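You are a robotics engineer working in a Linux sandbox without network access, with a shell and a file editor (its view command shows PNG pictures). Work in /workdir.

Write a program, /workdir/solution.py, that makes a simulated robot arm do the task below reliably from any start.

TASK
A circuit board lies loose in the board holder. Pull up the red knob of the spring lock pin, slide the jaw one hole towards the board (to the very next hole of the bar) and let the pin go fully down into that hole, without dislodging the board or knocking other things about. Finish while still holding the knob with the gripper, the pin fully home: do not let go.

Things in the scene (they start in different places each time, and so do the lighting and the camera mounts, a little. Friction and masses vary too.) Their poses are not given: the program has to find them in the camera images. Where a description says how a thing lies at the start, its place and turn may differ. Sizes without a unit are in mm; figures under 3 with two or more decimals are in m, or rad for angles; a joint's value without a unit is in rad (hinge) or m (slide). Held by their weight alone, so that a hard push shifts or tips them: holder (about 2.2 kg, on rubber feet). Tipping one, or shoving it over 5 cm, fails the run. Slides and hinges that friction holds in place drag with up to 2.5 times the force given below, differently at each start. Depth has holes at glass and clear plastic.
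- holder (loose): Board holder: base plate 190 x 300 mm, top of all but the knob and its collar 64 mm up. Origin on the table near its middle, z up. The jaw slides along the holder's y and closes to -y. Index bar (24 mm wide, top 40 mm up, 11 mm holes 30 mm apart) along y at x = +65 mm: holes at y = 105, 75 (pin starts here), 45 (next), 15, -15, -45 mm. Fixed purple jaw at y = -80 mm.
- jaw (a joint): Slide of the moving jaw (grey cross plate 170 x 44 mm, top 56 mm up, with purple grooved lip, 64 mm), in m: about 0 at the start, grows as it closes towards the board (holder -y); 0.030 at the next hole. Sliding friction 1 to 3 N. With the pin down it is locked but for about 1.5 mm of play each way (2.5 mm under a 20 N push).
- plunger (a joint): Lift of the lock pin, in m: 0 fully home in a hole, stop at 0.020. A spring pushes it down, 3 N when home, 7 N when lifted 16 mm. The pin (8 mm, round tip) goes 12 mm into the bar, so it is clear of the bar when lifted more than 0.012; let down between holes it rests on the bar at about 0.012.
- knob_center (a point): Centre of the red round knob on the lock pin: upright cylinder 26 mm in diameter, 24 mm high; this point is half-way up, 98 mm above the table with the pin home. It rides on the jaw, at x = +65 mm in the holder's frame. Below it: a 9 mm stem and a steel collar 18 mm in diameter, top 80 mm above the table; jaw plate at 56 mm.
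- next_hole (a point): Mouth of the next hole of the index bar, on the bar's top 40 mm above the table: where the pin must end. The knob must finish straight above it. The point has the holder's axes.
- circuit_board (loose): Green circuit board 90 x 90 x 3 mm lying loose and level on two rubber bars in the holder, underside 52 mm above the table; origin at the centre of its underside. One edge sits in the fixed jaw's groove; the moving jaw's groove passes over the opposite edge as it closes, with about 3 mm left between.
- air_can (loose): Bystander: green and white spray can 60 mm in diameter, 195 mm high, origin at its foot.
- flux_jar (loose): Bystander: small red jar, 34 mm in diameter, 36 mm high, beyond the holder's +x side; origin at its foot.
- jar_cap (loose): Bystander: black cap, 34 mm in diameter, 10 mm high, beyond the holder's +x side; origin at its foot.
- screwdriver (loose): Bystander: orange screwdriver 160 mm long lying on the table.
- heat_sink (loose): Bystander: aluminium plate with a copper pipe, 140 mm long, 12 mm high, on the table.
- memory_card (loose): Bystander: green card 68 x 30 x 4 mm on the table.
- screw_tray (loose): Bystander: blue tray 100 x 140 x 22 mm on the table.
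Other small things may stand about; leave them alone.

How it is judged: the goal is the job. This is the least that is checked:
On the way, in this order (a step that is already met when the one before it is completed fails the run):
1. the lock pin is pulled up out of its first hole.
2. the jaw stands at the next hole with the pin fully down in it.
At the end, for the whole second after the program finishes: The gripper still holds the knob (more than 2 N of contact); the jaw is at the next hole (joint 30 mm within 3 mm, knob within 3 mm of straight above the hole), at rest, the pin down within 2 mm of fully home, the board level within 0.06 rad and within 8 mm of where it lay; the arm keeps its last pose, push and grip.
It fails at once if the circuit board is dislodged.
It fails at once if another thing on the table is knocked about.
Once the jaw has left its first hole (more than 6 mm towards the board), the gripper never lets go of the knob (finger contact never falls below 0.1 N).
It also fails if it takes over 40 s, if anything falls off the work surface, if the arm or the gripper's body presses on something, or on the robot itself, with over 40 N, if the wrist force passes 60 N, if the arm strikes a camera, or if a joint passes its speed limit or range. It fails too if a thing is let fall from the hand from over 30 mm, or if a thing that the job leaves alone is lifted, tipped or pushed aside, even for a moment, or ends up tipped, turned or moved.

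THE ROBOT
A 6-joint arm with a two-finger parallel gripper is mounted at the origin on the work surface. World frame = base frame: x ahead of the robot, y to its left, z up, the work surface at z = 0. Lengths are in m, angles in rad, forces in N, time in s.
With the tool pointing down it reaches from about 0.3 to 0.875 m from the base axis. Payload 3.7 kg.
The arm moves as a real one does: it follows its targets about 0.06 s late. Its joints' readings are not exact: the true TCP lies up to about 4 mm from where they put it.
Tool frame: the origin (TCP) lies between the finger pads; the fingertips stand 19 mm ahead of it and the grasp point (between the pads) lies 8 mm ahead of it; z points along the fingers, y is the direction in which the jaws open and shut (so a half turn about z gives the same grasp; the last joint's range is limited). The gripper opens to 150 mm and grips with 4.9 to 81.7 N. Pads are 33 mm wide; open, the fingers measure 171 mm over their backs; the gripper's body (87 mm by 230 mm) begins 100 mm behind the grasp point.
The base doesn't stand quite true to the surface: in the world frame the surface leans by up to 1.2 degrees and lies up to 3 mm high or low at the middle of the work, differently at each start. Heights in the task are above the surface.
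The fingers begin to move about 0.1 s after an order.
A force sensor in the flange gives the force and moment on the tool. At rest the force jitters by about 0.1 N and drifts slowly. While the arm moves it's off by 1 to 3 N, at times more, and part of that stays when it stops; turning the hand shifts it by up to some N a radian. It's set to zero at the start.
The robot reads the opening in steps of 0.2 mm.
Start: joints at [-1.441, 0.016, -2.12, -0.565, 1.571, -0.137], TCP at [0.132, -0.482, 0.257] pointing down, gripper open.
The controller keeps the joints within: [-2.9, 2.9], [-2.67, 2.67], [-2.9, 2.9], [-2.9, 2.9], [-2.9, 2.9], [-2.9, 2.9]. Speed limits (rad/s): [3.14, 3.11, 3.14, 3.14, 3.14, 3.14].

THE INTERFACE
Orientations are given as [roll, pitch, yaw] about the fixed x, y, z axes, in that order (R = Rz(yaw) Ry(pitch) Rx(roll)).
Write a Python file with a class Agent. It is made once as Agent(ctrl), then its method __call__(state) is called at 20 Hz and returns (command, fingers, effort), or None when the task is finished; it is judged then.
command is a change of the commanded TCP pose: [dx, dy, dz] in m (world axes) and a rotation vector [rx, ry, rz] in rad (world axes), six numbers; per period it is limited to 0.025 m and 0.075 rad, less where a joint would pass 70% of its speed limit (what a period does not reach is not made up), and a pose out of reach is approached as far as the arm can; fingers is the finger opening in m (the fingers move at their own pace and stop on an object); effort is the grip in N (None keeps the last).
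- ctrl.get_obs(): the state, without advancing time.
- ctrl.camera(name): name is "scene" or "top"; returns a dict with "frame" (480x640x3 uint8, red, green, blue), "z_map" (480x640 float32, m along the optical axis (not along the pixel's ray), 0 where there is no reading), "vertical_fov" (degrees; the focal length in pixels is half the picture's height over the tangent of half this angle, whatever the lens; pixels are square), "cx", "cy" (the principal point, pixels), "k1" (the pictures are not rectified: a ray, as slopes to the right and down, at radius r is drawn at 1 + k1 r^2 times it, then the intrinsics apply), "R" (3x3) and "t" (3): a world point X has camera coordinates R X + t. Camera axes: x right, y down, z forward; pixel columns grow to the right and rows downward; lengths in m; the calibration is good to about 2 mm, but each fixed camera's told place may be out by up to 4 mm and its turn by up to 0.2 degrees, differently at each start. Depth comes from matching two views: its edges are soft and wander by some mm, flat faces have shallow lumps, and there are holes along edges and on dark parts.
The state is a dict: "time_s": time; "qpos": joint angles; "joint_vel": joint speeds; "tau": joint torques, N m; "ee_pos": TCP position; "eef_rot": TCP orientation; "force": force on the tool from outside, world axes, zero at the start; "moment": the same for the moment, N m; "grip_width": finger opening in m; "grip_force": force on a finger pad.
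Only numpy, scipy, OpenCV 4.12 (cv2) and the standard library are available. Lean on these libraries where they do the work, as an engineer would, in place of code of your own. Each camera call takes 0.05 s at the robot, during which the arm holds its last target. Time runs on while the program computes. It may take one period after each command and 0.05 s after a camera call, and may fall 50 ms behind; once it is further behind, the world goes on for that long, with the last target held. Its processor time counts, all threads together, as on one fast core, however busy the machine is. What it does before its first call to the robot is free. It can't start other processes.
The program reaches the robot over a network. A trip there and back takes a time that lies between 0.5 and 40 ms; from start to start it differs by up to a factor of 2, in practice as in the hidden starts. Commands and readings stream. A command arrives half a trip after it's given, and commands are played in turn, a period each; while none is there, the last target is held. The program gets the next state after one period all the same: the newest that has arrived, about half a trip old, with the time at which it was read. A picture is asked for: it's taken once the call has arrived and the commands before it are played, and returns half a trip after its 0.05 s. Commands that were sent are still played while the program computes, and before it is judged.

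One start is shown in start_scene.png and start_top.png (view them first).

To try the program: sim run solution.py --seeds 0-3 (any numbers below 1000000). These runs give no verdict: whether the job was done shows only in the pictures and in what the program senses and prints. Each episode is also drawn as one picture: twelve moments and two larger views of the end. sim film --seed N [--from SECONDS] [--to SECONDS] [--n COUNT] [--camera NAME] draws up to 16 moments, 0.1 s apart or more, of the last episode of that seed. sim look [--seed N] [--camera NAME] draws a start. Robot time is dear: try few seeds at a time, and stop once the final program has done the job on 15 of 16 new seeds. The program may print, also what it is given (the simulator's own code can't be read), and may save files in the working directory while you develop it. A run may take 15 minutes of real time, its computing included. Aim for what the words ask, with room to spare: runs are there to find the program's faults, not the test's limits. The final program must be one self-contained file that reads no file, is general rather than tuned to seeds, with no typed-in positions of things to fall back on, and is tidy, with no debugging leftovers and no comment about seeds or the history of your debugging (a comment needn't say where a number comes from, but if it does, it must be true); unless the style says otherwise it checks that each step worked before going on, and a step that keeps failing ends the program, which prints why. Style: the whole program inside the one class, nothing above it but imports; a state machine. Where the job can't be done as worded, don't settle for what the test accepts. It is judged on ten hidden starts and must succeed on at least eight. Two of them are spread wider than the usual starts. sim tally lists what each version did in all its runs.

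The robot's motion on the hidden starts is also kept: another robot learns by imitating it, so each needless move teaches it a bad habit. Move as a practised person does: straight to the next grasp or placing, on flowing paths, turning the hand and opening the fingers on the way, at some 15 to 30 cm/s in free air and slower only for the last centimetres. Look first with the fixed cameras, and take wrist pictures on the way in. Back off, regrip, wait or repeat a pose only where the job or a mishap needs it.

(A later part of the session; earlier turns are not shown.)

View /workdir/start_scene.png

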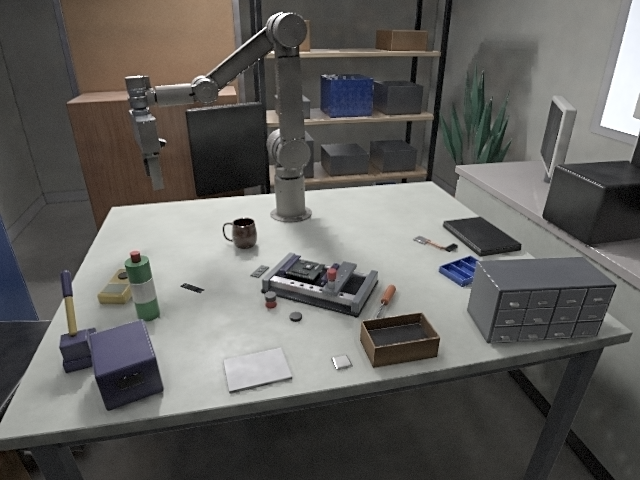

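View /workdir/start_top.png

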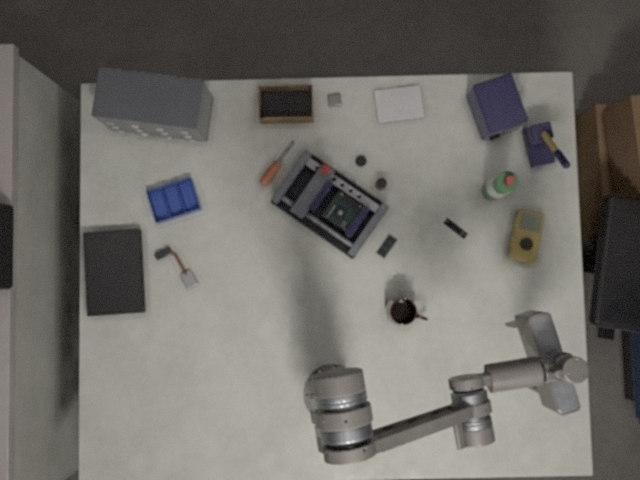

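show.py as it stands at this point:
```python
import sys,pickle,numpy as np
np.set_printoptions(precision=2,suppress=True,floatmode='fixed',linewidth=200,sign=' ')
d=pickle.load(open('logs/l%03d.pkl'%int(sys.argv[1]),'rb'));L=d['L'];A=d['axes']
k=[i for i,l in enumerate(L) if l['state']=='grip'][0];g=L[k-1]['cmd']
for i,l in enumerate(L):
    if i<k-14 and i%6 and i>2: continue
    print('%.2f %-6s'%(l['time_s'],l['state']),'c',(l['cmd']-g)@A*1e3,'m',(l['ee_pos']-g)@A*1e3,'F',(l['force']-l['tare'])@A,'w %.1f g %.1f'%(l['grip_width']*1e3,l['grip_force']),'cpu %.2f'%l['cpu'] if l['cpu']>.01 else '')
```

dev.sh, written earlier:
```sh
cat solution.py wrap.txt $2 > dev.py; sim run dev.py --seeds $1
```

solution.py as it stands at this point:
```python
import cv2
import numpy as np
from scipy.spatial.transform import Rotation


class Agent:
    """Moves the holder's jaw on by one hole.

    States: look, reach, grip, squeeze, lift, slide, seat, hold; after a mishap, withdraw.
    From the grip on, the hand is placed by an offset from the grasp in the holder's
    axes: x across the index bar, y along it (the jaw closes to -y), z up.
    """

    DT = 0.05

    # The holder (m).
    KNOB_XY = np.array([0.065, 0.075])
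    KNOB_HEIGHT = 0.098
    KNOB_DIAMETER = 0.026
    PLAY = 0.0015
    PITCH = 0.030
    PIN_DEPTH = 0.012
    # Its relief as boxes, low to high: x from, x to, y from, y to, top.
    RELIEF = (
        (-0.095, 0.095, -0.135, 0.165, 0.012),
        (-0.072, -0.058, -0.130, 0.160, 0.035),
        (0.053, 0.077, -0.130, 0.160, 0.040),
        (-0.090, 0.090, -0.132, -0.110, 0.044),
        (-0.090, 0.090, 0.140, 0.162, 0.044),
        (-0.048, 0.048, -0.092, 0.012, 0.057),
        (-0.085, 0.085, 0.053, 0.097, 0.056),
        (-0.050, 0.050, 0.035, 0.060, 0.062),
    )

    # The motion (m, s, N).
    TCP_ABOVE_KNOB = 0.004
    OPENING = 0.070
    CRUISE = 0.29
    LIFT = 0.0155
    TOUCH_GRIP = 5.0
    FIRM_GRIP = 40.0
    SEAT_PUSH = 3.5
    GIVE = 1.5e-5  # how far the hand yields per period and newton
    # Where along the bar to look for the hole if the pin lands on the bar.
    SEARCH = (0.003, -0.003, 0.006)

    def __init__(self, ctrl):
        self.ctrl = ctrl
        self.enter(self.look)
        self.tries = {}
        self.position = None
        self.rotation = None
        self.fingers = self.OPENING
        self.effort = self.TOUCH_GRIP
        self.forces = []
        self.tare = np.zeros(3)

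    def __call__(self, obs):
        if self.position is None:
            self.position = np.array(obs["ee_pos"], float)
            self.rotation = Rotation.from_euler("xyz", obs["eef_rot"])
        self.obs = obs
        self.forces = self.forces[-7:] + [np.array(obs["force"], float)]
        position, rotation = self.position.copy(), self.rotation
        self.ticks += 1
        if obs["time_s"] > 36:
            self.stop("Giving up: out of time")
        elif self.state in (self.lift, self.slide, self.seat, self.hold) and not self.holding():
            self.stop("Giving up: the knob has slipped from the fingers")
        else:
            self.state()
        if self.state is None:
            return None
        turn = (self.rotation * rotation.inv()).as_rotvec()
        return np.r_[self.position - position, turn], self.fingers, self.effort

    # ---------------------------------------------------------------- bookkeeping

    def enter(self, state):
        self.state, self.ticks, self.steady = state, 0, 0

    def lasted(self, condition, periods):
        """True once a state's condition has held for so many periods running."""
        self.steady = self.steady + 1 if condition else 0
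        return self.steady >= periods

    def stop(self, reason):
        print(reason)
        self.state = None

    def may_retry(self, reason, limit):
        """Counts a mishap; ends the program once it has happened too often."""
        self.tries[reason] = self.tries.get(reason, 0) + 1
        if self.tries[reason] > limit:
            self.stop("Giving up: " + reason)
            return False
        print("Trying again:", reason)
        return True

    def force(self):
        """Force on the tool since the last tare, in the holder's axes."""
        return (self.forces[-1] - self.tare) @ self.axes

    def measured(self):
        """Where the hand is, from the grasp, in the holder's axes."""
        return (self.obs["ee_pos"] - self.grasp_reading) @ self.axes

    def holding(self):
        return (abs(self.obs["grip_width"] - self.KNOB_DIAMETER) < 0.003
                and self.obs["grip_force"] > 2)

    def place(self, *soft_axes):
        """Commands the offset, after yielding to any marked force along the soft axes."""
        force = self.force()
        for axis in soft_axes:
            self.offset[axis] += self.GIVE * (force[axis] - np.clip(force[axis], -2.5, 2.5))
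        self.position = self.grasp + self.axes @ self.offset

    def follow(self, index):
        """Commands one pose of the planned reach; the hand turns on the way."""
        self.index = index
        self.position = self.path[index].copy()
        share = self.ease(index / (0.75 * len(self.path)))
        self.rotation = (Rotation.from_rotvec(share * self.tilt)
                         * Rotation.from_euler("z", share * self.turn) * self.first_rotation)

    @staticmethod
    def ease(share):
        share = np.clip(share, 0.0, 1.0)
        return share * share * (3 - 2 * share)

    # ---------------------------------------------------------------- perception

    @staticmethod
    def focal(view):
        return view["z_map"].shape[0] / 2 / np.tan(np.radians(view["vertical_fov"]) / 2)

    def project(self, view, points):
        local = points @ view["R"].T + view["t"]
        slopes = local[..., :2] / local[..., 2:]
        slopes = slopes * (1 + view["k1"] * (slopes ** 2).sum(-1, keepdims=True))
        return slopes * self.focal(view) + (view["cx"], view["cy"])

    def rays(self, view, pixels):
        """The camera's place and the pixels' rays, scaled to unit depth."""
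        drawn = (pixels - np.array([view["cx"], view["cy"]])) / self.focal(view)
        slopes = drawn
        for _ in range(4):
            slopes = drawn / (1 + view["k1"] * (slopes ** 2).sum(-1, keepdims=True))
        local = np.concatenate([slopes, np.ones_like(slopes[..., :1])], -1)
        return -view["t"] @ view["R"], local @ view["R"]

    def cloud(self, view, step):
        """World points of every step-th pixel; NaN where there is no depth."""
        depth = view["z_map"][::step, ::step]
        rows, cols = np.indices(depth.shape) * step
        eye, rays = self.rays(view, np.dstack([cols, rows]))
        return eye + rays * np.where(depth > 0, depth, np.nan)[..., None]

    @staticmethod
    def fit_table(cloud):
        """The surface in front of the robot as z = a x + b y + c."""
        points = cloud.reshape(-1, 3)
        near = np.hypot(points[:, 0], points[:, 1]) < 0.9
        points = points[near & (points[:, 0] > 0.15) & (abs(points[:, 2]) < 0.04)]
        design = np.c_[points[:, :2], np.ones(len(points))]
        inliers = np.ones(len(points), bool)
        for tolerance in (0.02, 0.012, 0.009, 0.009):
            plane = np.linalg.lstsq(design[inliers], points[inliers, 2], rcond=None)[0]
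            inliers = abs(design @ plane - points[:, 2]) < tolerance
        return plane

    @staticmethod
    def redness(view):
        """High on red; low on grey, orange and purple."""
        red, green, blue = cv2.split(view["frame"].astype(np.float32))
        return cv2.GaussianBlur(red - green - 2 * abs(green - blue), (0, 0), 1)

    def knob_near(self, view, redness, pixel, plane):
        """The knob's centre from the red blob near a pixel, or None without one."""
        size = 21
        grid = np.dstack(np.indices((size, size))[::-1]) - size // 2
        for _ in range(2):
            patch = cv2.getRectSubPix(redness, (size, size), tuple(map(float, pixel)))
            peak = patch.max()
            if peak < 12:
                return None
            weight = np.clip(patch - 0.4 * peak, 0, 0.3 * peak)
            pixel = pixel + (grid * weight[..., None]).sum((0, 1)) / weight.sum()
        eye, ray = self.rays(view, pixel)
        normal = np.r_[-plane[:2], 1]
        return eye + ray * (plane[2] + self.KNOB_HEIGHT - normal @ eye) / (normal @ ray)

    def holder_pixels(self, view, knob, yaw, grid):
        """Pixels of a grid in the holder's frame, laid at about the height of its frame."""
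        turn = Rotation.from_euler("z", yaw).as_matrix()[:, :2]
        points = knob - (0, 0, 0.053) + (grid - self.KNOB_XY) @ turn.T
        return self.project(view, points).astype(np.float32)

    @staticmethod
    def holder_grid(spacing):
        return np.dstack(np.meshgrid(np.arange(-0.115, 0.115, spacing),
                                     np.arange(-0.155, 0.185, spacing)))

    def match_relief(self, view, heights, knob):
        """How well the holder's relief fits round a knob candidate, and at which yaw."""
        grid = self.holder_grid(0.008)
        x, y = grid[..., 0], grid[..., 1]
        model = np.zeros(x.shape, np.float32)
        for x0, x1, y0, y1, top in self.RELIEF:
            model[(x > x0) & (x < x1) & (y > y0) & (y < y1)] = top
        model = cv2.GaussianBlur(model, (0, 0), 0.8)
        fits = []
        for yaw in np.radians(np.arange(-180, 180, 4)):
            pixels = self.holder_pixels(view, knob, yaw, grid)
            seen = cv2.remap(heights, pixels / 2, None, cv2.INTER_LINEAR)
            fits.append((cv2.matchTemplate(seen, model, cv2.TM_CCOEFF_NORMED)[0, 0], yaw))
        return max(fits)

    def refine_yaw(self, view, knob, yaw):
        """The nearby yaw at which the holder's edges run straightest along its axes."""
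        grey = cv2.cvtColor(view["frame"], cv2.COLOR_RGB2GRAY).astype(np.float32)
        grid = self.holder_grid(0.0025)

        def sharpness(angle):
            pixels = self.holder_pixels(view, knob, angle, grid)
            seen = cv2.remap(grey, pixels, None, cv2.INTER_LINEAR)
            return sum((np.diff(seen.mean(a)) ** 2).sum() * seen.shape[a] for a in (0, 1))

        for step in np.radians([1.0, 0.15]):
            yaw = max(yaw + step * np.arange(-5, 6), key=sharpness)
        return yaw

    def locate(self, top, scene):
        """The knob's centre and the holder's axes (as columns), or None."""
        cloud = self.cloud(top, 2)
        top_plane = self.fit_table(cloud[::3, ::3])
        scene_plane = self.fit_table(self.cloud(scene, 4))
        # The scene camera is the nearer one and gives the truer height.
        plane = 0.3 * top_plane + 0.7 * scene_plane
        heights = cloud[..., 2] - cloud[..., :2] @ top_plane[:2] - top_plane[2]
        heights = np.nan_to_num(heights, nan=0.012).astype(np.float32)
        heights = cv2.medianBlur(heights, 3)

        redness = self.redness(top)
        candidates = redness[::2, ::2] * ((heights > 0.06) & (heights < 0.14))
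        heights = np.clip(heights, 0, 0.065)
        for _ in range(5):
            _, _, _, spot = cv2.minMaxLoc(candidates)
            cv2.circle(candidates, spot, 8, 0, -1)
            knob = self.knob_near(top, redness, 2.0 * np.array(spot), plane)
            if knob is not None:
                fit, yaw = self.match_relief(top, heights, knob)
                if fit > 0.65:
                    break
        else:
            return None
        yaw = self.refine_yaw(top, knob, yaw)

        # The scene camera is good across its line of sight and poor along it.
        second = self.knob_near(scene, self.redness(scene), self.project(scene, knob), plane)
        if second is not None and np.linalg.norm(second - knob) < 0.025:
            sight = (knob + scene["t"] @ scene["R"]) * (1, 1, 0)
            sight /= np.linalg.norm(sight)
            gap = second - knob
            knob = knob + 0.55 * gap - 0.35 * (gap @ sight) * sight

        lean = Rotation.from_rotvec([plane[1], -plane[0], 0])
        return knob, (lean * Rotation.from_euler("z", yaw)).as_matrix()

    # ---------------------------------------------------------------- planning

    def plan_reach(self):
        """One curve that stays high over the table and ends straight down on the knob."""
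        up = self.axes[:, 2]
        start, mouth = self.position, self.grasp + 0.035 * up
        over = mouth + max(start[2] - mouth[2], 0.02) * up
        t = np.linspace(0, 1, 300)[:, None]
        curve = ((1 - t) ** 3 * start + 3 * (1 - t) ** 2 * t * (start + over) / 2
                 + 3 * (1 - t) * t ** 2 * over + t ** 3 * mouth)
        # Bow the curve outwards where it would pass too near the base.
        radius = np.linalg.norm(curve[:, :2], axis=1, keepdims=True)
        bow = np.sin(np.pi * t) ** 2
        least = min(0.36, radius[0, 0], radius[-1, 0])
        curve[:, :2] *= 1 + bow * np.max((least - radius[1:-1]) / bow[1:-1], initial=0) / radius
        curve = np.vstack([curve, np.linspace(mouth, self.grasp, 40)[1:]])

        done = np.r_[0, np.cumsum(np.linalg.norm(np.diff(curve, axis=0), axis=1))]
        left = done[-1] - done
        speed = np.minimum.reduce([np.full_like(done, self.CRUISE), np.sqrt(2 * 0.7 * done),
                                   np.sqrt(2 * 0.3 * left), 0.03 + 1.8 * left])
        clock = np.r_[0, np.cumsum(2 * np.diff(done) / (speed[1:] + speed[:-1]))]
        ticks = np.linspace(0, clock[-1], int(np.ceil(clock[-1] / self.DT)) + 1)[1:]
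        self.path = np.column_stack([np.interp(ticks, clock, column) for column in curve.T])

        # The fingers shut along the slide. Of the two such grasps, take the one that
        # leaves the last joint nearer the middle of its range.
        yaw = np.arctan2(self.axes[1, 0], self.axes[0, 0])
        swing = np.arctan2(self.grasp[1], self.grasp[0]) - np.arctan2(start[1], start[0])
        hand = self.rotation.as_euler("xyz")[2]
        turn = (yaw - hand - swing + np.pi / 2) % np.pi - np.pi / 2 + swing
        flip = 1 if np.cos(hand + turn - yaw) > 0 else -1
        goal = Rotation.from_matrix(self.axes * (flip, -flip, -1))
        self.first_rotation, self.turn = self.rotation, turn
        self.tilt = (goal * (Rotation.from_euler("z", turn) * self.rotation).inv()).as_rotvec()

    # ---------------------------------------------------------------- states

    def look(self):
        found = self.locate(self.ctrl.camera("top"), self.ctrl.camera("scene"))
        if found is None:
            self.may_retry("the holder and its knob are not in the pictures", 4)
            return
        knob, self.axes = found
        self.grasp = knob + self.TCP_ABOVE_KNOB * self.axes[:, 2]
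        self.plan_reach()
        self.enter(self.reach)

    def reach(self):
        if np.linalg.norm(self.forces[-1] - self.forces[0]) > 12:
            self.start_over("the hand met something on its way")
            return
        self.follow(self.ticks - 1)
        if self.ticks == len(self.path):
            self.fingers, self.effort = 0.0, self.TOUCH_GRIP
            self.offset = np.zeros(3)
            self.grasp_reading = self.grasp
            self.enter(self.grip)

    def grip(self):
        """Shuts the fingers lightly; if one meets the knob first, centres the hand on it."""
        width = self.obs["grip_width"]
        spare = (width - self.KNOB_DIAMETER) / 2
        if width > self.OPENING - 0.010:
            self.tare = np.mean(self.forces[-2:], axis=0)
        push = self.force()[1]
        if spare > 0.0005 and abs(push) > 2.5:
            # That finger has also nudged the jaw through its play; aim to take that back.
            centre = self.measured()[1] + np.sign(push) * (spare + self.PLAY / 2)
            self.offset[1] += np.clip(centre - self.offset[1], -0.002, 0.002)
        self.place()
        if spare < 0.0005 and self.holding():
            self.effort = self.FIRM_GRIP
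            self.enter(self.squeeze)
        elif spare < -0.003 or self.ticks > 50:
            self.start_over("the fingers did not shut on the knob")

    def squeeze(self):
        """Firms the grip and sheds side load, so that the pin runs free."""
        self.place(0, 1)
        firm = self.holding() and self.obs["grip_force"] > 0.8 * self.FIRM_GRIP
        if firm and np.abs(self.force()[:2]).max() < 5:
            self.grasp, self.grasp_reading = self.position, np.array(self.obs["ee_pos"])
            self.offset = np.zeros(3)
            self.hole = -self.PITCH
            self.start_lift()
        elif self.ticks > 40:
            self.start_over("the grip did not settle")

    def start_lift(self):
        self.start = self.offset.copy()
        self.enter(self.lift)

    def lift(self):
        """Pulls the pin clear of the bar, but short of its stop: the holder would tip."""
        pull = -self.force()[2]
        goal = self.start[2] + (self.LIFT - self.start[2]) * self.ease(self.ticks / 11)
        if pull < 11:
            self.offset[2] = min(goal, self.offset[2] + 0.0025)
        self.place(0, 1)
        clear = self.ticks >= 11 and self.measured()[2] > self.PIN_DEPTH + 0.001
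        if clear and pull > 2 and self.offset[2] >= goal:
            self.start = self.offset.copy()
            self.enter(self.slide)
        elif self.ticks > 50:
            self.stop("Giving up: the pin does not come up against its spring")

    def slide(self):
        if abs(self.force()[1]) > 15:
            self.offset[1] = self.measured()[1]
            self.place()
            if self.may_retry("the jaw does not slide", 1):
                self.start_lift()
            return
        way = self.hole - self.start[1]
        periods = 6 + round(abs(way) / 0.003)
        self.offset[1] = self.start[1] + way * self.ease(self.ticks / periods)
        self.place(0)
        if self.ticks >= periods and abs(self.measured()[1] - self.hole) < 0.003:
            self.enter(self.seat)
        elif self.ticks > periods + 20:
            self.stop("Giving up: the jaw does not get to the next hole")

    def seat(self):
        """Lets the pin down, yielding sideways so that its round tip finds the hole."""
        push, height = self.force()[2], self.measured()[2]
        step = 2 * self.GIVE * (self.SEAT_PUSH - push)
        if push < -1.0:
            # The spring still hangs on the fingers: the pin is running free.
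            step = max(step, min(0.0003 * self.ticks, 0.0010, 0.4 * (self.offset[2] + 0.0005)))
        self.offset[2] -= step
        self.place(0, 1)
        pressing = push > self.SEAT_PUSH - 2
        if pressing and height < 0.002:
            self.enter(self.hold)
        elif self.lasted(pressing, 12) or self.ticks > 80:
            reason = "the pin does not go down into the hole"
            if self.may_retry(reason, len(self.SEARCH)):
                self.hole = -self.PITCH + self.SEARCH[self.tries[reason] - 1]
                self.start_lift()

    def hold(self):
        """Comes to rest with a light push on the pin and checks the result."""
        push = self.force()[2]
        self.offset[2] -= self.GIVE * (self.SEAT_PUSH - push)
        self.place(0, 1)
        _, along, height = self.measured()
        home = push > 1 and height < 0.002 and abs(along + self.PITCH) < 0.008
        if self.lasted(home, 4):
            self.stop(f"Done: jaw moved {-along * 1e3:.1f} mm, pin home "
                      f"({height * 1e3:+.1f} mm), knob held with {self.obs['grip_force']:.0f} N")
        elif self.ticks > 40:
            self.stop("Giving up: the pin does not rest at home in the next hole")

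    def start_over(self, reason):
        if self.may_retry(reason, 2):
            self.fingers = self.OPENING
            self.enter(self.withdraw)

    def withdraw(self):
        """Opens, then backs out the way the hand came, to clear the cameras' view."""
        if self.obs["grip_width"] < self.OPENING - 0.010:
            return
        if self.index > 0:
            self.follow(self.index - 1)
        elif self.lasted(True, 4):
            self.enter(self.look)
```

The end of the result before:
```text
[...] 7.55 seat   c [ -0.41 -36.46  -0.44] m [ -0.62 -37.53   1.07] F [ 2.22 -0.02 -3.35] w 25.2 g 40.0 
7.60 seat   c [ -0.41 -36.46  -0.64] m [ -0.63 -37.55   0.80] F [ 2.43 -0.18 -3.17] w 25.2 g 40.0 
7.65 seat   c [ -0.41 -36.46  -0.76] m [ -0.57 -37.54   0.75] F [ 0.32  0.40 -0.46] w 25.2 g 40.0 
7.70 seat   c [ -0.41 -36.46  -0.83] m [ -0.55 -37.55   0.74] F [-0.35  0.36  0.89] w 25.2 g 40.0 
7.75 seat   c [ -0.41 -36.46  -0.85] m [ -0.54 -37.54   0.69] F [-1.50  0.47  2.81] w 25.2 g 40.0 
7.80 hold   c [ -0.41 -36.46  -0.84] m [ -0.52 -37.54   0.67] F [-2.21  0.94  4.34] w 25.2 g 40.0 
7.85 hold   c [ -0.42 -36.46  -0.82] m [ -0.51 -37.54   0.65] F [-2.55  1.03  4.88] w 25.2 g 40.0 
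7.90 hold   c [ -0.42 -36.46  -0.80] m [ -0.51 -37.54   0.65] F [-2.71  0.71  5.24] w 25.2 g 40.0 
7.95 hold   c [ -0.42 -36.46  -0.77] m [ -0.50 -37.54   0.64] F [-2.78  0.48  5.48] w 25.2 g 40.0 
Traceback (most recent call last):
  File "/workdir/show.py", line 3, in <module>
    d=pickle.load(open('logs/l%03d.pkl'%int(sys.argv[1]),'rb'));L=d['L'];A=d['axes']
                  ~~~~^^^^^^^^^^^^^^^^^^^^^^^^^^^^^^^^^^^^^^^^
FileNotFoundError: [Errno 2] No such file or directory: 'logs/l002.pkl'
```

```bash
cd /workdir; sim film --seed 1 --from 4.1 --to 4.7 --n 7; sim film --seed 1 --from 4.1 --to 8 --n 2 --camera top; ls pics
```

View /workdir/pics/film_15_1.png

```text
picture: /workdir/pics/part_0_1.png
picture: /workdir/pics/part_1_1.png
d.png
film_13_0.png
film_15_1.png
film_15_2.png
k.png
part_0_1.png
part_1_1.png
r.png
scenes.png
tops.png
```

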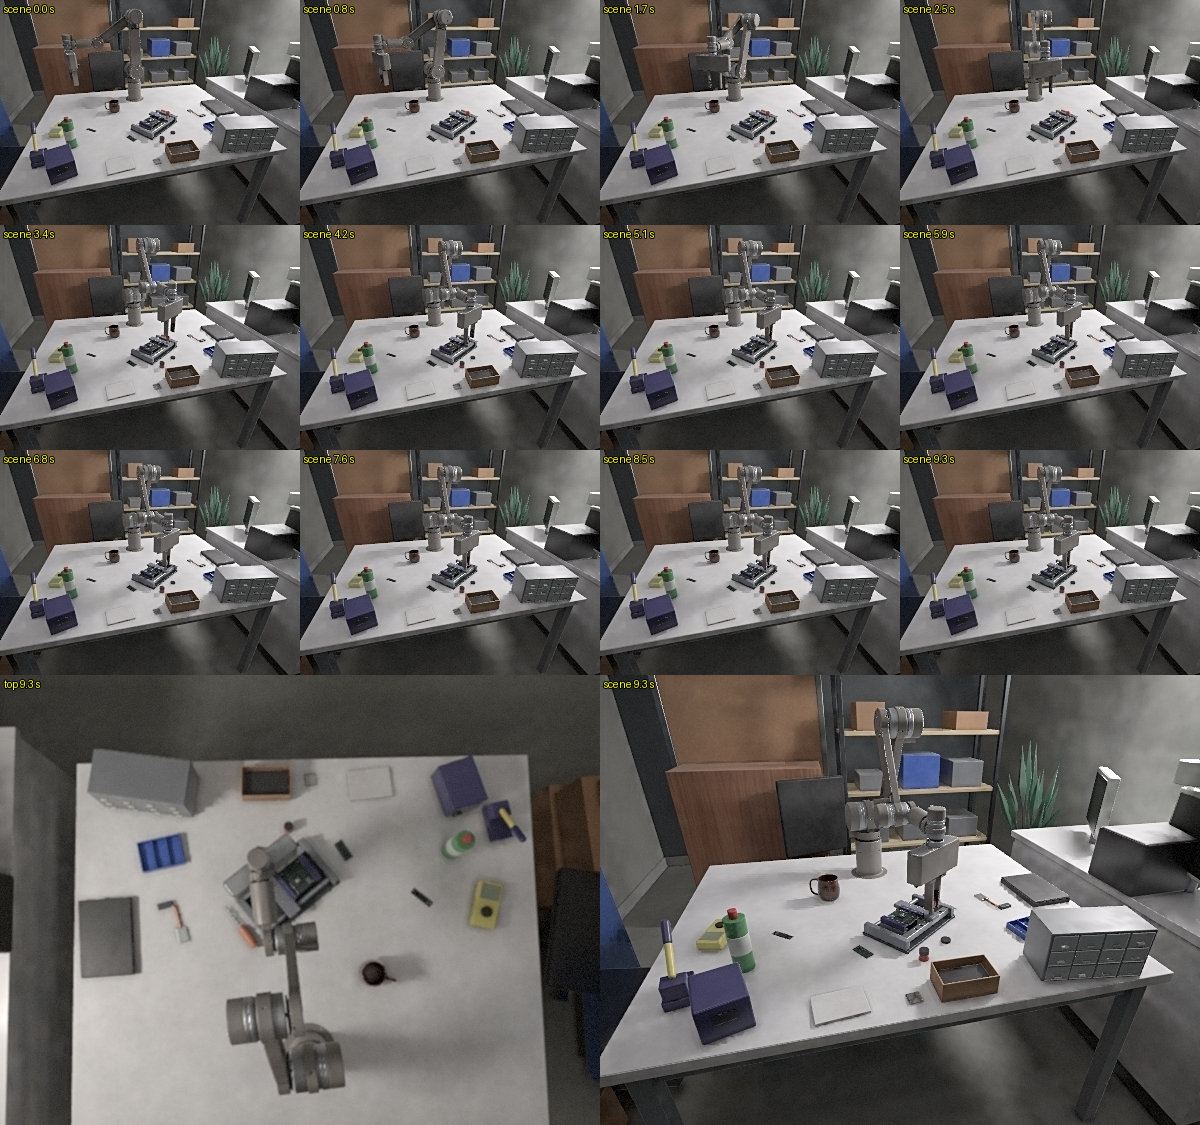

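```bash
cd /workdir; cat > wrap.txt <<'E'

import pickle as _p, os as _o, time as _t
_A=Agent
class Agent(_A):
    def __call__(s,obs):
        if not hasattr(s,'_L'): s._L=[]; s._views=[]; s._k=int.from_bytes(_o.urandom(3))%900000+100000
        n=s.state.__name__
        t=_t.process_time();r=super().__call__(obs);t=_t.process_time()-t
        s._L.append(dict(obs,state=n,cmd=s.position.copy(),cpu=t,tare=s.tare.copy(),fingers=s.fingers,effort=s.effort))
        if r is None:
            e=(s.ctrl.camera('top'),s.ctrl.camera('scene'))
            _p.dump(dict(L=s._L,axes=getattr(s,'axes',None),views=s._views,end=e,knob=getattr(s,'_knob',None)),open('/workdir/logs/l%03d.pkl'%s._k,'wb'));print('log',s._k)
        return r
    def locate(s,a,b):
        r=super().locate(a,b)
        if not s._views: s._views=(a,b);s._knob=r and r[0].copy();s._A=r and r[1]
        return r
E
cat > cmp.py <<'E'
import sys,pickle,numpy as np,cv2,solution
a=solution.Agent(None);rows=[]
for k in sys.argv[1:]:
    d=pickle.load(open('logs/l%s.pkl'%k,'rb'));c=d['knob']+d['axes']@[-.05,-.06,-.04];row=[]
    for j in (0,1):
        u,v=a.project(d['views'][j],c);im=[cv2.resize(cv2.getRectSubPix(x[j]['frame'],(130,110),(round(u)+.5,round(v)+.5)),None,fx=2.4,fy=2.4,interpolation=cv2.INTER_CUBIC)[...,::-1] for x in (d['views'],d['end'])]
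        g=[cv2.cvtColor(np.ascontiguousarray(x),cv2.COLOR_BGR2GRAY) for x in im]
        row+=im+[np.dstack([g[0],g[0],g[1]])]
    rows.append(np.hstack(row))
cv2.imwrite('pics/cmp.png',np.vstack(rows))
E
sh dev.sh 1-3 | tee out.txt; K=$(awk '/ log /{print $2}' out.txt); python3 cmp.py $K; for k in $K; do python3 show.py $k | grep -E 'grip|squeeze'; echo; done
```

View /workdir/pics/cmp.png

```text
seed 1: ran (8.84 s)
  peaks (forces smoothed over 0.04 s; joint_speed as a share of its limit): {'wrist_N': 8.89, 'joint_speed': 0.25}
  printed:
    Done: jaw moved 32.6 mm, pin home (+0.1 mm), knob held with 40 N
    log 634875
seed 2: ran (8.87 s)
  peaks (forces smoothed over 0.04 s; joint_speed as a share of its limit): {'wrist_N': 9.81, 'joint_speed': 0.23}
  printed:
    Done: jaw moved 30.1 mm, pin home (+0.0 mm), knob held with 40 N
    log 429223
seed 3: ran (8.89 s)
  peaks (forces smoothed over 0.04 s; joint_speed as a share of its limit): {'wrist_N': 8.42, 'joint_speed': 0.23}
  printed:
    Done: jaw moved 30.3 mm, pin home (-0.1 mm), knob held with 40 N
    log 560782
seed 1 drawn, picture: /workdir/pics/film_18_1.png
seed 2 drawn, picture: /workdir/pics/film_18_2.png
seed 3 drawn, picture: /workdir/pics/film_18_3.png
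3 run
4.10 grip   c [ 0.00  0.00  0.00] m [-0.28 -0.24  1.84] F [-0.09 -0.09 -0.38] w 70.1 g 0.0 
4.15 grip   c [ 0.00  0.00  0.00] m [-0.41 -0.23  0.78] F [ 0.09 -0.29  0.30] w 70.1 g 0.0 
4.20 grip   c [ 0.00  0.00  0.00] m [-0.45 -0.27  0.34] F [-0.13  0.03 -0.06] w 69.2 g 0.0 
4.25 grip   c [ 0.00  0.00  0.00] m [-0.40 -0.31  0.37] F [ 0.05 -0.02  0.10] w 64.0 g 0.0 
4.30 grip   c [ 0.00  0.00  0.00] m [-0.40 -0.33  0.38] F [-0.06  0.36  0.20] w 56.4 g 0.0 
4.35 grip   c [ 0.00  0.00  0.00] m [-0.43 -0.35  0.37] F [-0.04  0.53  0.38] w 48.0 g 0.0 
4.40 grip   c [-0.00 -2.00 -0.00] m [-0.48 -0.76  0.47] F [ 1.51 -5.43 -0.77] w 39.3 g 1.6 
4.45 grip   c [-0.00 -4.00  0.00] m [-0.74 -1.71  0.64] F [-0.54 -7.94 -2.61] w 30.8 g 3.8 
4.50 grip   c [-0.00 -4.00  0.00] m [-0.77 -1.79  0.60] F [-2.13  1.11  0.59] w 25.8 g 5.0 
4.55 squeeze c [-0.01 -3.97  0.00] m [-0.76 -2.30  0.54] F [-2.88  4.17  2.46] w 25.2 g 40.1 

3.87 grip   c [ 0.00  0.00  0.00] m [ 0.00 -0.20  1.98] F [ 0.25 -0.18 -0.07] w 70.1 g 0.0 
3.92 grip   c [ 0.00  0.00  0.00] m [-0.10 -0.31  0.83] F [-0.17  0.15 -0.20] w 70.1 g 0.0 
3.97 grip   c [ 0.00  0.00  0.00] m [-0.13 -0.38  0.29] F [ 0.08 -0.16 -0.05] w 69.7 g 0.0 
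4.02 grip   c [ 0.00  0.00  0.00] m [-0.05 -0.43  0.29] F [-0.00  0.05 -0.02] w 65.1 g 0.0 
4.07 grip   c [ 0.00  0.00  0.00] m [-0.03 -0.45  0.31] F [ 0.53 -0.06  0.19] w 57.7 g 0.0 
4.12 grip   c [ 0.00  0.00  0.00] m [-0.05 -0.47  0.29] F [ 0.21 -0.08  0.24] w 49.5 g 0.0 
4.17 grip   c [ 0.00  0.00  0.00] m [-0.03 -0.50  0.30] F [ 0.08 -0.20  0.00] w 40.8 g 0.0 
4.22 grip   c [ 0.00  0.00  0.00] m [-0.04 -0.50  0.29] F [ 0.45  0.26  0.09] w 31.9 g 0.0 
4.27 grip   c [ 0.00  0.00  0.00] m [ 0.03 -1.00  0.28] F [-0.01 -0.99 -0.32] w 25.8 g 5.0 
4.32 squeeze c [ 0.00 -0.01  0.00] m [ 0.02 -1.02  0.27] F [-0.72 -2.86  0.19] w 25.4 g 40.3 

3.80 grip   c [ 0.00  0.00  0.00] m [-0.08 -0.29  1.85] F [ 0.18 -0.16 -0.16] w 70.1 g 0.0 
3.85 grip   c [ 0.00  0.00  0.00] m [-0.21 -0.32  0.80] F [-0.39 -0.18  0.00] w 70.1 g 0.0 
3.90 grip   c [ 0.00  0.00  0.00] m [-0.24 -0.35  0.37] F [ 0.20  0.08  0.09] w 69.2 g 0.0 
3.95 grip   c [ 0.00  0.00  0.00] m [-0.20 -0.40  0.40] F [ 0.15 -0.05  0.01] w 64.0 g 0.0 
4.00 grip   c [ 0.00  0.00  0.00] m [-0.20 -0.42  0.40] F [-0.10  0.23  0.14] w 56.4 g 0.0 
4.05 grip   c [ 0.00  0.00  0.00] m [-0.20 -0.46  0.39] F [-0.38  0.15  0.18] w 48.0 g 0.0 
4.10 grip   c [ 0.00  0.00  0.00] m [-0.21 -0.45  0.38] F [-0.34  0.31  0.10] w 39.3 g 0.0 
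4.15 grip   c [ 0.00  0.00  0.00] m [-0.21 -0.47  0.39] F [-0.04  0.04 -0.00] w 30.4 g 0.0 
4.20 grip   c [ 0.00  0.00  0.00] m [-0.20 -0.31  0.35] F [ 0.32  0.67 -1.36] w 25.8 g 5.0 
4.25 squeeze c [ 0.00  0.00  0.00] m [-0.21 -0.33  0.36] F [-0.05  1.50 -1.71] w 25.2 g 40.1
```

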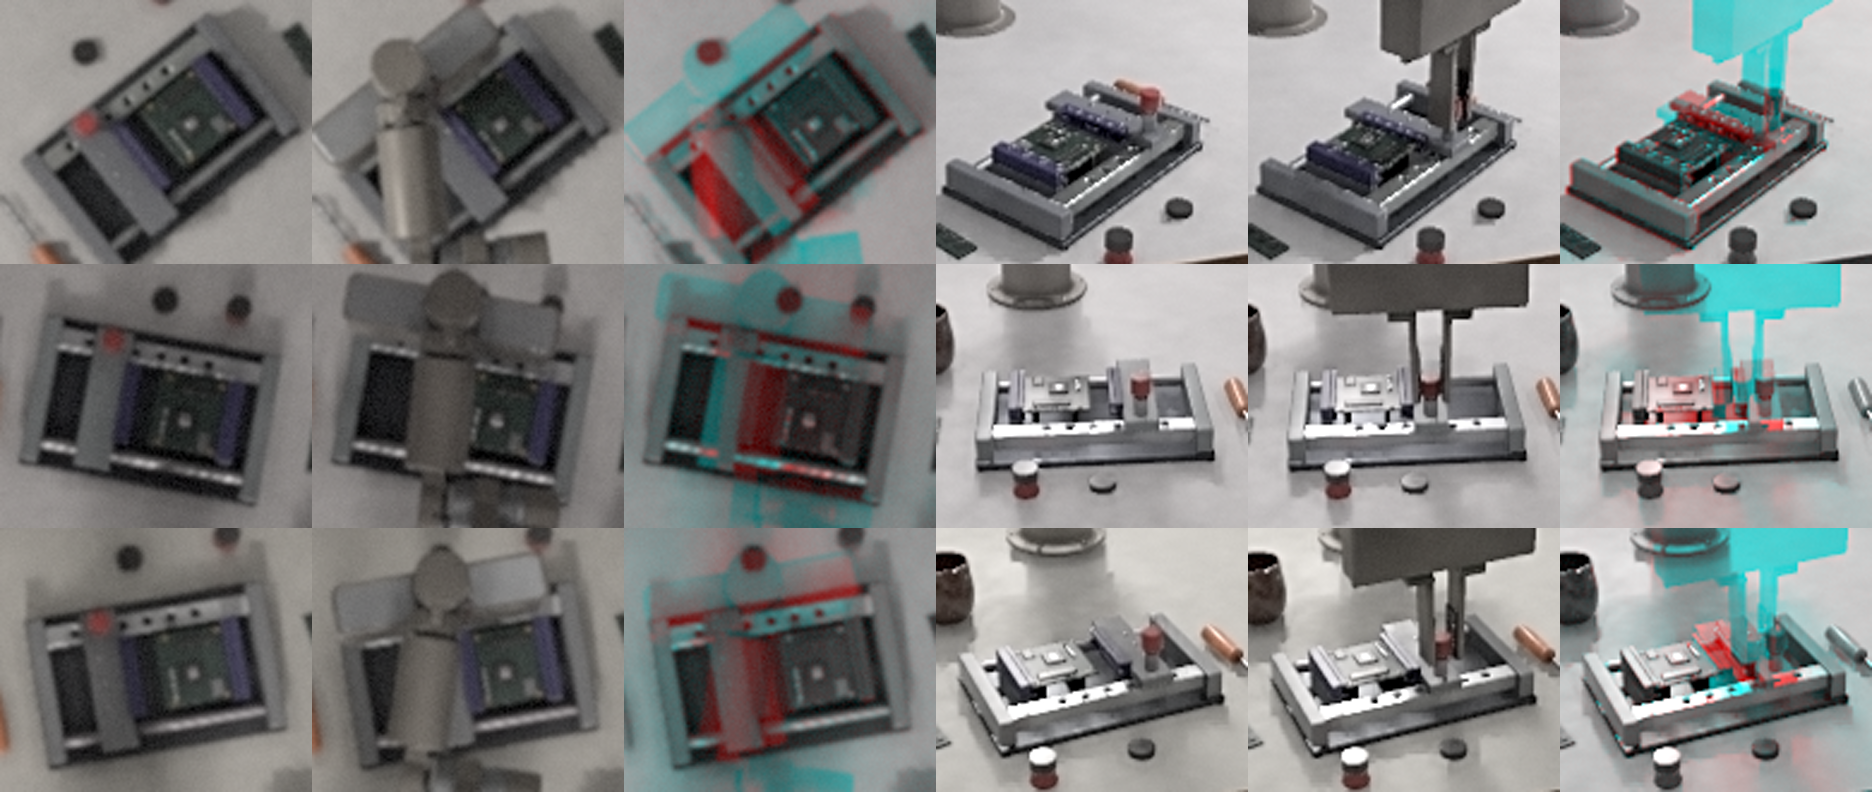

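```bash
cd /workdir; cat > inj.txt <<'E'
_B=Agent
class Agent(_B):
    def hold(s):
        s.offset[1]+=0.0002; s.place(0)
        if s.ticks>55 or abs(s.force()[1])>22: s.stop('probe end')
E
sh dev.sh 1-4 inj.txt | tee out.txt | grep -v drawn; K=$(awk '/ log /{print $2}' out.txt); for k in $K; do python3 show.py $k | grep -E 'slide' | awk 'NR%3==0';python3 show.py $k | grep -E 'hold' | awk 'NR%4==0'; echo; done
```

```text
seed 1: ran (11.44 s)
  peaks (forces smoothed over 0.04 s; joint_speed as a share of its limit): {'wrist_N': 13.72, 'joint_speed': 0.25}
  printed:
    probe end
    log 666211
seed 2: ran (11.47 s)
  peaks (forces smoothed over 0.04 s; joint_speed as a share of its limit): {'wrist_N': 9.81, 'joint_speed': 0.23}
  printed:
    probe end
    log 168952
seed 3: ran (11.49 s)
  peaks (forces smoothed over 0.04 s; joint_speed as a share of its limit): {'wrist_N': 11.98, 'joint_speed': 0.23}
  printed:
    probe end
    log 940650
seed 4: ran (11.37 s)
  peaks (forces smoothed over 0.04 s; joint_speed as a share of its limit): {'wrist_N': 12.17, 'joint_speed': 0.23}
  printed:
    probe end
    log 469986
4 run
5.30 slide  c [-0.07 -6.67 15.50] m [-0.83 -4.14 16.04] F [-1.49  3.53 -7.66] w 25.2 g 40.0 
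5.45 slide  c [ -0.09 -13.41  15.50] m [-0.65 -6.81 16.34] F [-2.61  4.14 -7.83] w 25.2 g 40.0 
5.60 slide  c [ -0.09 -21.74  15.50] m [ -0.27 -14.41  16.47] F [-2.08  5.16 -7.94] w 25.2 g 40.0 
5.75 slide  c [ -0.09 -29.28  15.50] m [ -0.23 -23.19  16.36] F [-0.59  4.73 -7.69] w 25.2 g 40.0 
5.90 slide  c [ -0.09 -33.64  15.50] m [ -0.20 -30.71  16.38] F [-0.83  4.56 -7.65] w 25.2 g 40.0 
7.35 hold   c [ -0.15 -33.04  -0.97] m [ -0.05 -34.88   0.66] F [-3.39 -1.80  4.58] w 25.2 g 40.0 
7.55 hold   c [ -0.18 -32.24  -0.97] m [ -0.03 -34.42   0.60] F [-4.07 -3.35  7.74] w 25.2 g 40.0 
7.75 hold   c [ -0.33 -31.44  -0.97] m [ -0.00 -33.90   0.52] F [-5.63 -3.77 11.67] w 25.2 g 40.0 
7.95 hold   c [ -0.50 -30.64  -0.97] m [ -0.01 -33.27   0.52] F [-4.53 -3.82 11.72] w 25.2 g 40.0 
8.15 hold   c [ -0.58 -29.84  -0.97] m [ -0.05 -32.48   0.53] F [-3.34 -5.01 10.34] w 25.2 g 40.0 
8.35 hold   c [ -0.58 -29.04  -0.97] m [ -0.10 -32.29   0.58] F [-1.25 -7.92  7.03] w 25.2 g 40.0 
8.55 hold   c [ -0.58 -28.24  -0.97] m [ -0.12 -31.99   0.61] F [ 0.02 -9.15  5.89] w 25.2 g 40.0 
8.75 hold   c [ -0.58 -27.44  -0.97] m [ -0.14 -31.18   0.60] F [-0.32 -9.27  5.69] w 25.2 g 40.0 
8.95 hold   c [ -0.58 -26.64  -0.97] m [ -0.14 -30.39   0.62] F [-0.61 -9.09  5.48] w 25.2 g 40.0 
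9.15 hold   c [ -0.58 -25.84  -0.97] m [ -0.17 -29.58   0.59] F [-0.44 -9.52  5.70] w 25.2 g 40.0 
9.35 hold   c [ -0.58 -25.04  -0.97] m [ -0.16 -28.78   0.59] F [-0.70 -9.35  5.49] w 25.2 g 40.0 
9.55 hold   c [ -0.58 -24.24  -0.97] m [ -0.17 -27.97   0.58] F [-0.24 -9.32  5.41] w 25.2 g 40.0 
9.75 hold   c [ -0.58 -23.44  -0.97] m [ -0.16 -27.17   0.58] F [-0.42 -9.35  5.88] w 25.2 g 40.0 
9.95 hold   c [ -0.58 -22.64  -0.97] m [ -0.16 -26.38   0.57] F [-0.86 -9.18  5.17] w 25.2 g 40.0 

5.02 slide  c [ 0.16 -2.81 15.50] m [-0.09 -0.72 16.17] F [ 1.17 -2.63 -8.43] w 25.2 g 40.0 
5.17 slide  c [ 0.16 -9.52 15.50] m [-0.08 -1.66 15.94] F [ 1.05  4.41 -8.49] w 25.2 g 40.0 
5.32 slide  c [  0.16 -17.82  15.50] m [-0.09 -9.17 15.68] F [ 0.71  4.88 -8.59] w 25.2 g 40.0 
5.47 slide  c [  0.16 -25.32  15.50] m [ -0.09 -18.34  15.78] F [-0.45  3.99 -7.85] w 25.2 g 40.0 
5.62 slide  c [  0.16 -29.67  15.50] m [ -0.10 -26.20  15.80] F [-1.29  3.90 -7.49] w 25.2 g 40.0 
7.37 hold   c [ -1.30 -28.98  -2.21] m [  0.05 -31.12   0.31] F [-7.85  1.14  3.03] w 25.2 g 40.0 
7.57 hold   c [ -1.53 -28.18  -2.21] m [ -0.00 -31.05   0.33] F [-5.99 -1.35  1.63] w 25.2 g 40.0 
7.77 hold   c [ -1.68 -27.38  -2.21] m [ -0.04 -30.97   0.35] F [-4.48 -3.44  0.10] w 25.2 g 40.0 
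7.97 hold   c [ -1.73 -26.58  -2.21] m [ -0.08 -30.80   0.37] F [-2.46 -5.45 -0.97] w 25.2 g 40.0 
8.17 hold   c [ -1.73 -25.78  -2.21] m [ -0.10 -30.64   0.40] F [-0.46 -7.36 -2.13] w 25.2 g 40.0 
8.37 hold   c [ -1.73 -24.98  -2.21] m [ -0.11 -30.41   0.40] F [-0.69 -7.88 -1.56] w 25.2 g 40.0 
8.57 hold   c [ -1.73 -24.18  -2.21] m [ -0.12 -29.57   0.41] F [-0.30 -8.34 -2.09] w 25.2 g 40.0 
8.77 hold   c [ -1.73 -23.38  -2.21] m [ -0.12 -28.75   0.39] F [-0.67 -8.56 -2.63] w 25.2 g 40.0 
8.97 hold   c [ -1.73 -22.58  -2.21] m [ -0.10 -27.92   0.40] F [-0.34 -8.31 -2.92] w 25.2 g 40.0 
9.17 hold   c [ -1.73 -21.78  -2.21] m [ -0.07 -27.11   0.41] F [-0.44 -8.48 -3.03] w 25.2 g 40.0 
9.37 hold   c [ -1.73 -20.98  -2.21] m [ -0.05 -26.28   0.41] F [-0.62 -8.00 -3.50] w 25.2 g 40.0 
9.57 hold   c [ -1.73 -20.18  -2.21] m [ -0.02 -25.46   0.41] F [-0.43 -8.17 -3.46] w 25.2 g 40.0 
9.77 hold   c [ -1.73 -19.38  -2.21] m [  0.00 -24.63   0.40] F [-0.12 -7.96 -3.59] w 25.2 g 40.0 
9.97 hold   c [ -1.73 -18.58  -2.21] m [  0.02 -23.83   0.41] F [-0.47 -8.34 -3.84] w 25.2 g 40.0 

4.95 slide  c [ 0.13 -2.77 15.50] m [-0.33 -0.39 16.27] F [ 0.59  2.20 -7.90] w 25.2 g 40.0 
5.10 slide  c [ 0.13 -9.49 15.50] m [-0.31 -3.37 16.47] F [ 0.22  2.02 -7.94] w 25.2 g 40.0 
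5.25 slide  c [  0.13 -17.80  15.50] m [ -0.34 -10.80  16.24] F [-0.72  2.19 -7.75] w 25.2 g 40.0 
5.40 slide  c [  0.13 -25.31  15.50] m [ -0.34 -19.47  16.04] F [-1.48  2.58 -7.41] w 25.2 g 40.0 
5.55 slide  c [  0.13 -29.66  15.50] m [ -0.37 -26.87  15.94] F [-2.01  1.86 -8.29] w 25.2 g 40.0 
7.40 hold   c [ -1.06 -29.14  -1.64] m [  0.24 -30.58   0.27] F [-5.15  1.30  2.43] w 25.2 g 40.0 
7.60 hold   c [ -1.11 -28.34  -1.64] m [  0.16 -30.37   0.28] F [-1.68 -1.83  1.81] w 25.2 g 40.0 
7.80 hold   c [ -1.11 -27.54  -1.64] m [  0.16 -29.49   0.22] F [-0.52 -2.57  5.35] w 25.2 g 40.0 
8.00 hold   c [ -1.11 -26.74  -1.64] m [  0.19 -28.56   0.15] F [-1.51 -2.08  8.15] w 25.2 g 40.0 
8.20 hold   c [ -1.11 -25.94  -1.64] m [  0.22 -27.80   0.11] F [-2.72 -2.40  9.84] w 25.2 g 40.0 
8.40 hold   c [ -1.15 -25.14  -1.64] m [  0.24 -27.10   0.10] F [-2.85 -3.39 10.41] w 25.2 g 40.0 
8.60 hold   c [ -1.15 -24.34  -1.64] m [  0.23 -26.95   0.16] F [-1.43 -5.30  8.13] w 25.2 g 40.0 
8.80 hold   c [ -1.15 -23.54  -1.64] m [  0.19 -26.75   0.16] F [-0.49 -7.18  6.70] w 25.2 g 40.0 
9.00 hold   c [ -1.15 -22.74  -1.64] m [  0.17 -26.60   0.20] F [ 0.95 -9.67  4.94] w 25.2 g 40.0 
9.20 hold   c [ -1.15 -21.94  -1.64] m [  0.14 -26.14   0.20] F [  0.19 -10.18   5.10] w 25.2 g 40.0 
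9.40 hold   c [ -1.15 -21.14  -1.64] m [  0.08 -25.34   0.20] F [ -0.53 -10.31   5.76] w 25.2 g 40.0 
9.60 hold   c [ -1.15 -20.34  -1.64] m [  0.05 -24.60   0.19] F [ -0.81 -10.47   6.17] w 25.2 g 40.0 
9.80 hold   c [ -1.15 -19.54  -1.64] m [  0.03 -23.83   0.18] F [ -0.66 -10.55   6.19] w 25.2 g 40.0 
10.00 hold   c [ -1.15 -18.74  -1.64] m [  0.02 -23.03   0.18] F [ -0.85 -10.58   6.10] w 25.2 g 40.0 

5.12 slide  c [ 0.14 -2.77 15.50] m [-0.26 -0.31 15.62] F [ 1.54  0.65 -8.22] w 25.2 g 40.0 
5.27 slide  c [ 0.14 -9.49 15.50] m [-0.24 -2.24 15.31] F [ 2.14  2.59 -7.48] w 25.2 g 40.0 
5.42 slide  c [  0.14 -17.80  15.50] m [-0.23 -9.58 15.21] F [ 0.40  3.42 -7.69] w 25.2 g 40.0 
5.57 slide  c [  0.14 -25.31  15.50] m [ -0.18 -18.41  15.36] F [ 0.09  3.33 -7.37] w 25.2 g 40.0 
5.72 slide  c [  0.14 -29.66  15.50] m [ -0.17 -26.04  15.40] F [-0.50  2.20 -6.78] w 25.2 g 40.0 
7.27 hold   c [ -0.99 -29.20  -1.42] m [  0.09 -30.46  -0.18] F [-7.33 -1.21  3.57] w 25.2 g 40.0 
7.47 hold   c [ -1.18 -28.40  -1.42] m [  0.02 -30.11  -0.15] F [-4.72 -1.96  0.99] w 25.2 g 40.0 
7.67 hold   c [ -1.23 -27.60  -1.42] m [ -0.08 -29.36  -0.12] F [-0.84 -2.41 -0.59] w 25.2 g 40.0 
7.87 hold   c [ -1.23 -26.80  -1.42] m [ -0.08 -29.08  -0.15] F [ 0.09 -6.76  2.53] w 25.2 g 40.0 
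8.07 hold   c [ -1.23 -26.00  -1.42] m [ -0.06 -28.90  -0.17] F [-1.49 -8.73  3.31] w 25.2 g 40.0 
8.27 hold   c [ -1.24 -25.20  -1.42] m [ -0.03 -28.73  -0.19] F [ -2.96 -10.23   4.30] w 25.2 g 40.0 
8.47 hold   c [ -1.24 -24.40  -1.42] m [  0.05 -27.94  -0.15] F [-1.95 -9.02  2.99] w 25.2 g 40.0 
8.67 hold   c [ -1.24 -23.60  -1.42] m [  0.11 -27.11  -0.15] F [-0.93 -9.48  2.35] w 25.2 g 40.0 
8.87 hold   c [ -1.24 -22.80  -1.42] m [  0.16 -26.30  -0.15] F [-0.88 -9.66  1.68] w 25.2 g 40.0 
9.07 hold   c [ -1.24 -22.00  -1.42] m [  0.21 -25.46  -0.13] F [-0.71 -9.63  1.52] w 25.2 g 40.0 
9.27 hold   c [ -1.24 -21.20  -1.42] m [  0.22 -24.65  -0.15] F [-0.40 -9.60  1.64] w 25.2 g 40.0 
9.47 hold   c [ -1.24 -20.40  -1.42] m [  0.24 -23.85  -0.13] F [-0.47 -9.63  1.55] w 25.2 g 40.0 
9.67 hold   c [ -1.24 -19.60  -1.42] m [  0.24 -23.05  -0.13] F [-0.07 -9.58  1.85] w 25.2 g 40.0 
9.87 hold   c [ -1.24 -18.80  -1.42] m [  0.24 -22.24  -0.13] F [  0.04 -10.04   1.66] w 25.2 g 40.0
```

```bash
cd /workdir; cat > ed2.py <<'E'
s=open('solution.py').read()
a=s.index("    def grip(self):");b=s.index("    def start_lift")
s=s[:a]+'''    def grip(self):
        """Shuts the fingers, slowly near the knob; centres on it if one finger is first."""
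        self.fingers = max(0.052 - 0.0014 * self.ticks, 0.0)
        width = self.obs["grip_width"]
        spare = (width - self.KNOB_DIAMETER) / 2
        if width > self.OPENING - 0.008:
            self.tare = np.mean(self.forces[-2:], axis=0)
        push = self.force()[1]
        if spare > 0.0004 and abs(push) > 1.8:
            side = np.sign(push)
            knob = self.measured()[1] + side * spare
            if self.centre is None:
                self.centre = knob
            # The finger can nudge the knob no further from the hole's middle than the play.
            self.centre = np.clip(self.centre, knob - self.PLAY, knob + self.PLAY)
        if self.centre is not None:
            self.offset[1] += np.clip(self.centre - self.offset[1], -0.003, 0.003)
        self.place()
        if spare < 0.0004 and self.obs["grip_force"] > 1:
            self.fingers, self.effort = 0.0, self.FIRM_GRIP
            self.enter(self.squeeze)
        elif spare < -0.003 or self.ticks > 50:
            self.start_over("the fingers did not shut on the knob")

    def squeeze(self):
        firm = self.holding() and self.obs["grip_force"] > 0.8 * self.FIRM_GRIP
        if firm and abs(self.measured()[1] - self.offset[1]) < 0.0015:
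            self.grasp, self.grasp_reading = self.position, np.array(self.obs["ee_pos"])
            self.offset = np.zeros(3)
            self.hole = -self.PITCH
            self.start_lift()
        elif self.ticks > 20:
            self.start_over("the grip did not settle")

'''+s[b:]
s=s.replace('''            self.fingers, self.effort = 0.0, self.TOUCH_GRIP
            self.offset = np.zeros(3)
''','''            self.effort = self.TOUCH_GRIP
            self.offset, self.centre = np.zeros(3), None
''')
s=s.replace("SEAT_PUSH = 3.5","SEAT_PUSH = 1.5").replace("LIFT = 0.0155","LIFT = 0.0145")
s=s.replace("pressing = push > self.SEAT_PUSH - 2","pressing = push > -0.5").replace("if push < -1.0:","if push < -1.5:").replace("home = push > 1 and","home = push > -0.5 and").replace("(self.offset[2] + 0.0005)","(self.offset[2] + 0.0010)")
open('solution.py','w').write(s)
E
python3 ed2.py
cat > summ.py <<'E'
import sys,re,pickle,numpy as np,cv2,solution
from scipy.optimize import minimize
a=solution.Agent(None)
def hp(v):
    g=np.log(cv2.cvtColor(v['frame'],cv2.COLOR_RGB2GRAY).astype(np.float32)+15);return cv2.GaussianBlur(g,(0,0),.8)-cv2.GaussianBlur(g,(0,0),3)
def shift(d):
    x,y=np.meshgrid(np.arange(-.1,.1,.002),np.arange(-.145,-.05,.002));G=np.dstack([x-.065,y-.075,0*x-.054]);A=d['axes']
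    im=[(d['views'][j],hp(d['views'][j]),hp(d['end'][j])) for j in (0,1)];out=[]
    for v,i0,i1 in im:
        S=lambda i,p:cv2.remap(i,a.project(v,d['knob']+(G+[p[0],p[1],0])@A.T).astype(np.float32),None,cv2.INTER_CUBIC).ravel()
        r=S(i0,(0,0));f=lambda p:-np.corrcoef(r,S(i1,np.array(p)*1e-3))[0,1]
        p0=min([(0,k) for k in range(-34,12,2)],key=f);p0=np.array(p0,float)
        o=minimize(f,p0,method='Nelder-Mead',options=dict(initial_simplex=[p0,p0+[1,0],p0+[0,1]],xatol=.05));out.append('%5.1f %5.1f (%.2f)'%(*o.x,-o.fun))
    return out
txt=open('out.txt').read()
for sd,k in re.findall(r'seed (\d+): .*?log (\d+)',txt,re.S):
    d=pickle.load(open('logs/l%s.pkl'%k,'rb'));L=d['L'];A=d['axes']
    F=lambda st:np.array([(l['force']-l['tare'])@A for l in L if l['state'] in st]).reshape(-1,3)
    n={s:sum(l['state']==s for l in L) for s in('grip','squeeze','lift','slide','seat','hold')}
    g=[l for l in L if l['state']=='grip']
    print(sd,k,'shift top/scene',*shift(d),'| centre %.1f'%((g[-1]['cmd']-g[0]['cmd'])@A[:,1]*1e3),'gripF %.1f'%abs(F(['grip'])[:,1]).max(),'drag %.1f pull %.1f'%tuple(np.median(F(['slide'])[5:],0)[1:]),'end',F(['hold','seat'])[-1].round(1),list(n.values()))
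E
sh dev.sh 1-8 > out.txt; grep -vE 'drawn|printed|log' out.txt; python3 summ.py
```

```text
seed 1: ran (9.89 s)
  peaks (forces smoothed over 0.04 s; joint_speed as a share of its limit): {'wrist_N': 8.65, 'joint_speed': 0.25}
    Done: jaw moved 31.0 mm, pin home (+0.1 mm), knob held with 40 N
seed 2: ran (9.07 s)
  peaks (forces smoothed over 0.04 s; joint_speed as a share of its limit): {'wrist_N': 12.91, 'joint_speed': 0.23}
    Done: jaw moved 30.9 mm, pin home (-0.2 mm), knob held with 40 N
seed 3: ran (10.39 s)
  peaks (forces smoothed over 0.04 s; joint_speed as a share of its limit): {'wrist_N': 8.38, 'joint_speed': 0.23}
    Done: jaw moved 30.1 mm, pin home (-0.0 mm), knob held with 40 N
seed 4: ran (9.27 s)
  peaks (forces smoothed over 0.04 s; joint_speed as a share of its limit): {'wrist_N': 9.58, 'joint_speed': 0.23}
    Done: jaw moved 30.9 mm, pin home (-0.1 mm), knob held with 40 N
seed 5: ran (9.77 s)
  peaks (forces smoothed over 0.04 s; joint_speed as a share of its limit): {'wrist_N': 8.52, 'joint_speed': 0.22}
    Done: jaw moved 30.9 mm, pin home (-0.1 mm), knob held with 40 N
seed 6: ran (8.7 s)
  peaks (forces smoothed over 0.04 s; joint_speed as a share of its limit): {'wrist_N': 10.23, 'joint_speed': 0.21}
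    Done: jaw moved 30.7 mm, pin home (-0.1 mm), knob held with 40 N
seed 7: ran (9.87 s, 0.07 s of it while the program computed)
  peaks (forces smoothed over 0.04 s; joint_speed as a share of its limit): {'wrist_N': 8.63, 'joint_speed': 0.24}
    Done: jaw moved 30.2 mm, pin home (+0.0 mm), knob held with 40 N
seed 8: ran (9.82 s)
  peaks (forces smoothed over 0.04 s; joint_speed as a share of its limit): {'wrist_N': 10.48, 'joint_speed': 0.26}
    Done: jaw moved 31.0 mm, pin home (-0.1 mm), knob held with 40 N
8 run
1 669246 shift top/scene  -0.3  -0.8 (0.88)  -0.0  -1.3 (0.91) | centre -8.6 gripF 4.2 drag 4.1 pull -7.5 end [-1.1  3.1  6.5] [23, 1, 24, 16, 19, 4]
2 442532 shift top/scene   0.2   0.0 (0.87)   0.2  -0.2 (0.99) | centre -3.0 gripF 6.0 drag 4.3 pull -7.6 end [-10.   -1.3   7.5] [23, 1, 12, 16, 19, 4]
3 677455 shift top/scene  -0.2  -0.3 (0.86)   0.1  -0.1 (1.00) | centre 0.1 gripF 2.7 drag 2.5 pull -7.6 end [3.5 1.9 2. ] [23, 1, 12, 16, 22, 29]
4 540445 shift top/scene  -0.1  -0.4 (0.88)   0.2  -0.1 (0.98) | centre -0.9 gripF 3.0 drag 2.8 pull -7.7 end [-8.1 -1.5  2.7] [23, 2, 12, 16, 20, 4]
5 398028 shift top/scene   0.2   0.0 (0.92)  -0.0   0.0 (1.00) | centre -1.0 gripF 5.7 drag 4.1 pull -8.4 end [-7.4  1.1  1.2] [23, 2, 12, 16, 24, 4]
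6 850941 shift top/scene  -0.1  -0.1 (0.89)   0.2   0.1 (0.97) | centre 0.0 gripF 1.1 drag 4.4 pull -7.2 end [-8.7  1.3  5. ] [23, 1, 12, 16, 19, 4]
7 590797 shift top/scene   0.2  -0.1 (0.93)   0.2   0.1 (0.99) | centre 0.0 gripF 1.4 drag 4.0 pull -7.2 end [-4.8  2.7 -0.2] [23, 1, 12, 16, 24, 14]
8 705392 shift top/scene  -0.2  -0.2 (0.92)   0.3   0.1 (0.89) | centre 0.0 gripF 2.9 drag 3.7 pull -7.6 end [-8.4  0.6  5.5] [22, 2, 12, 16, 19, 4]
```

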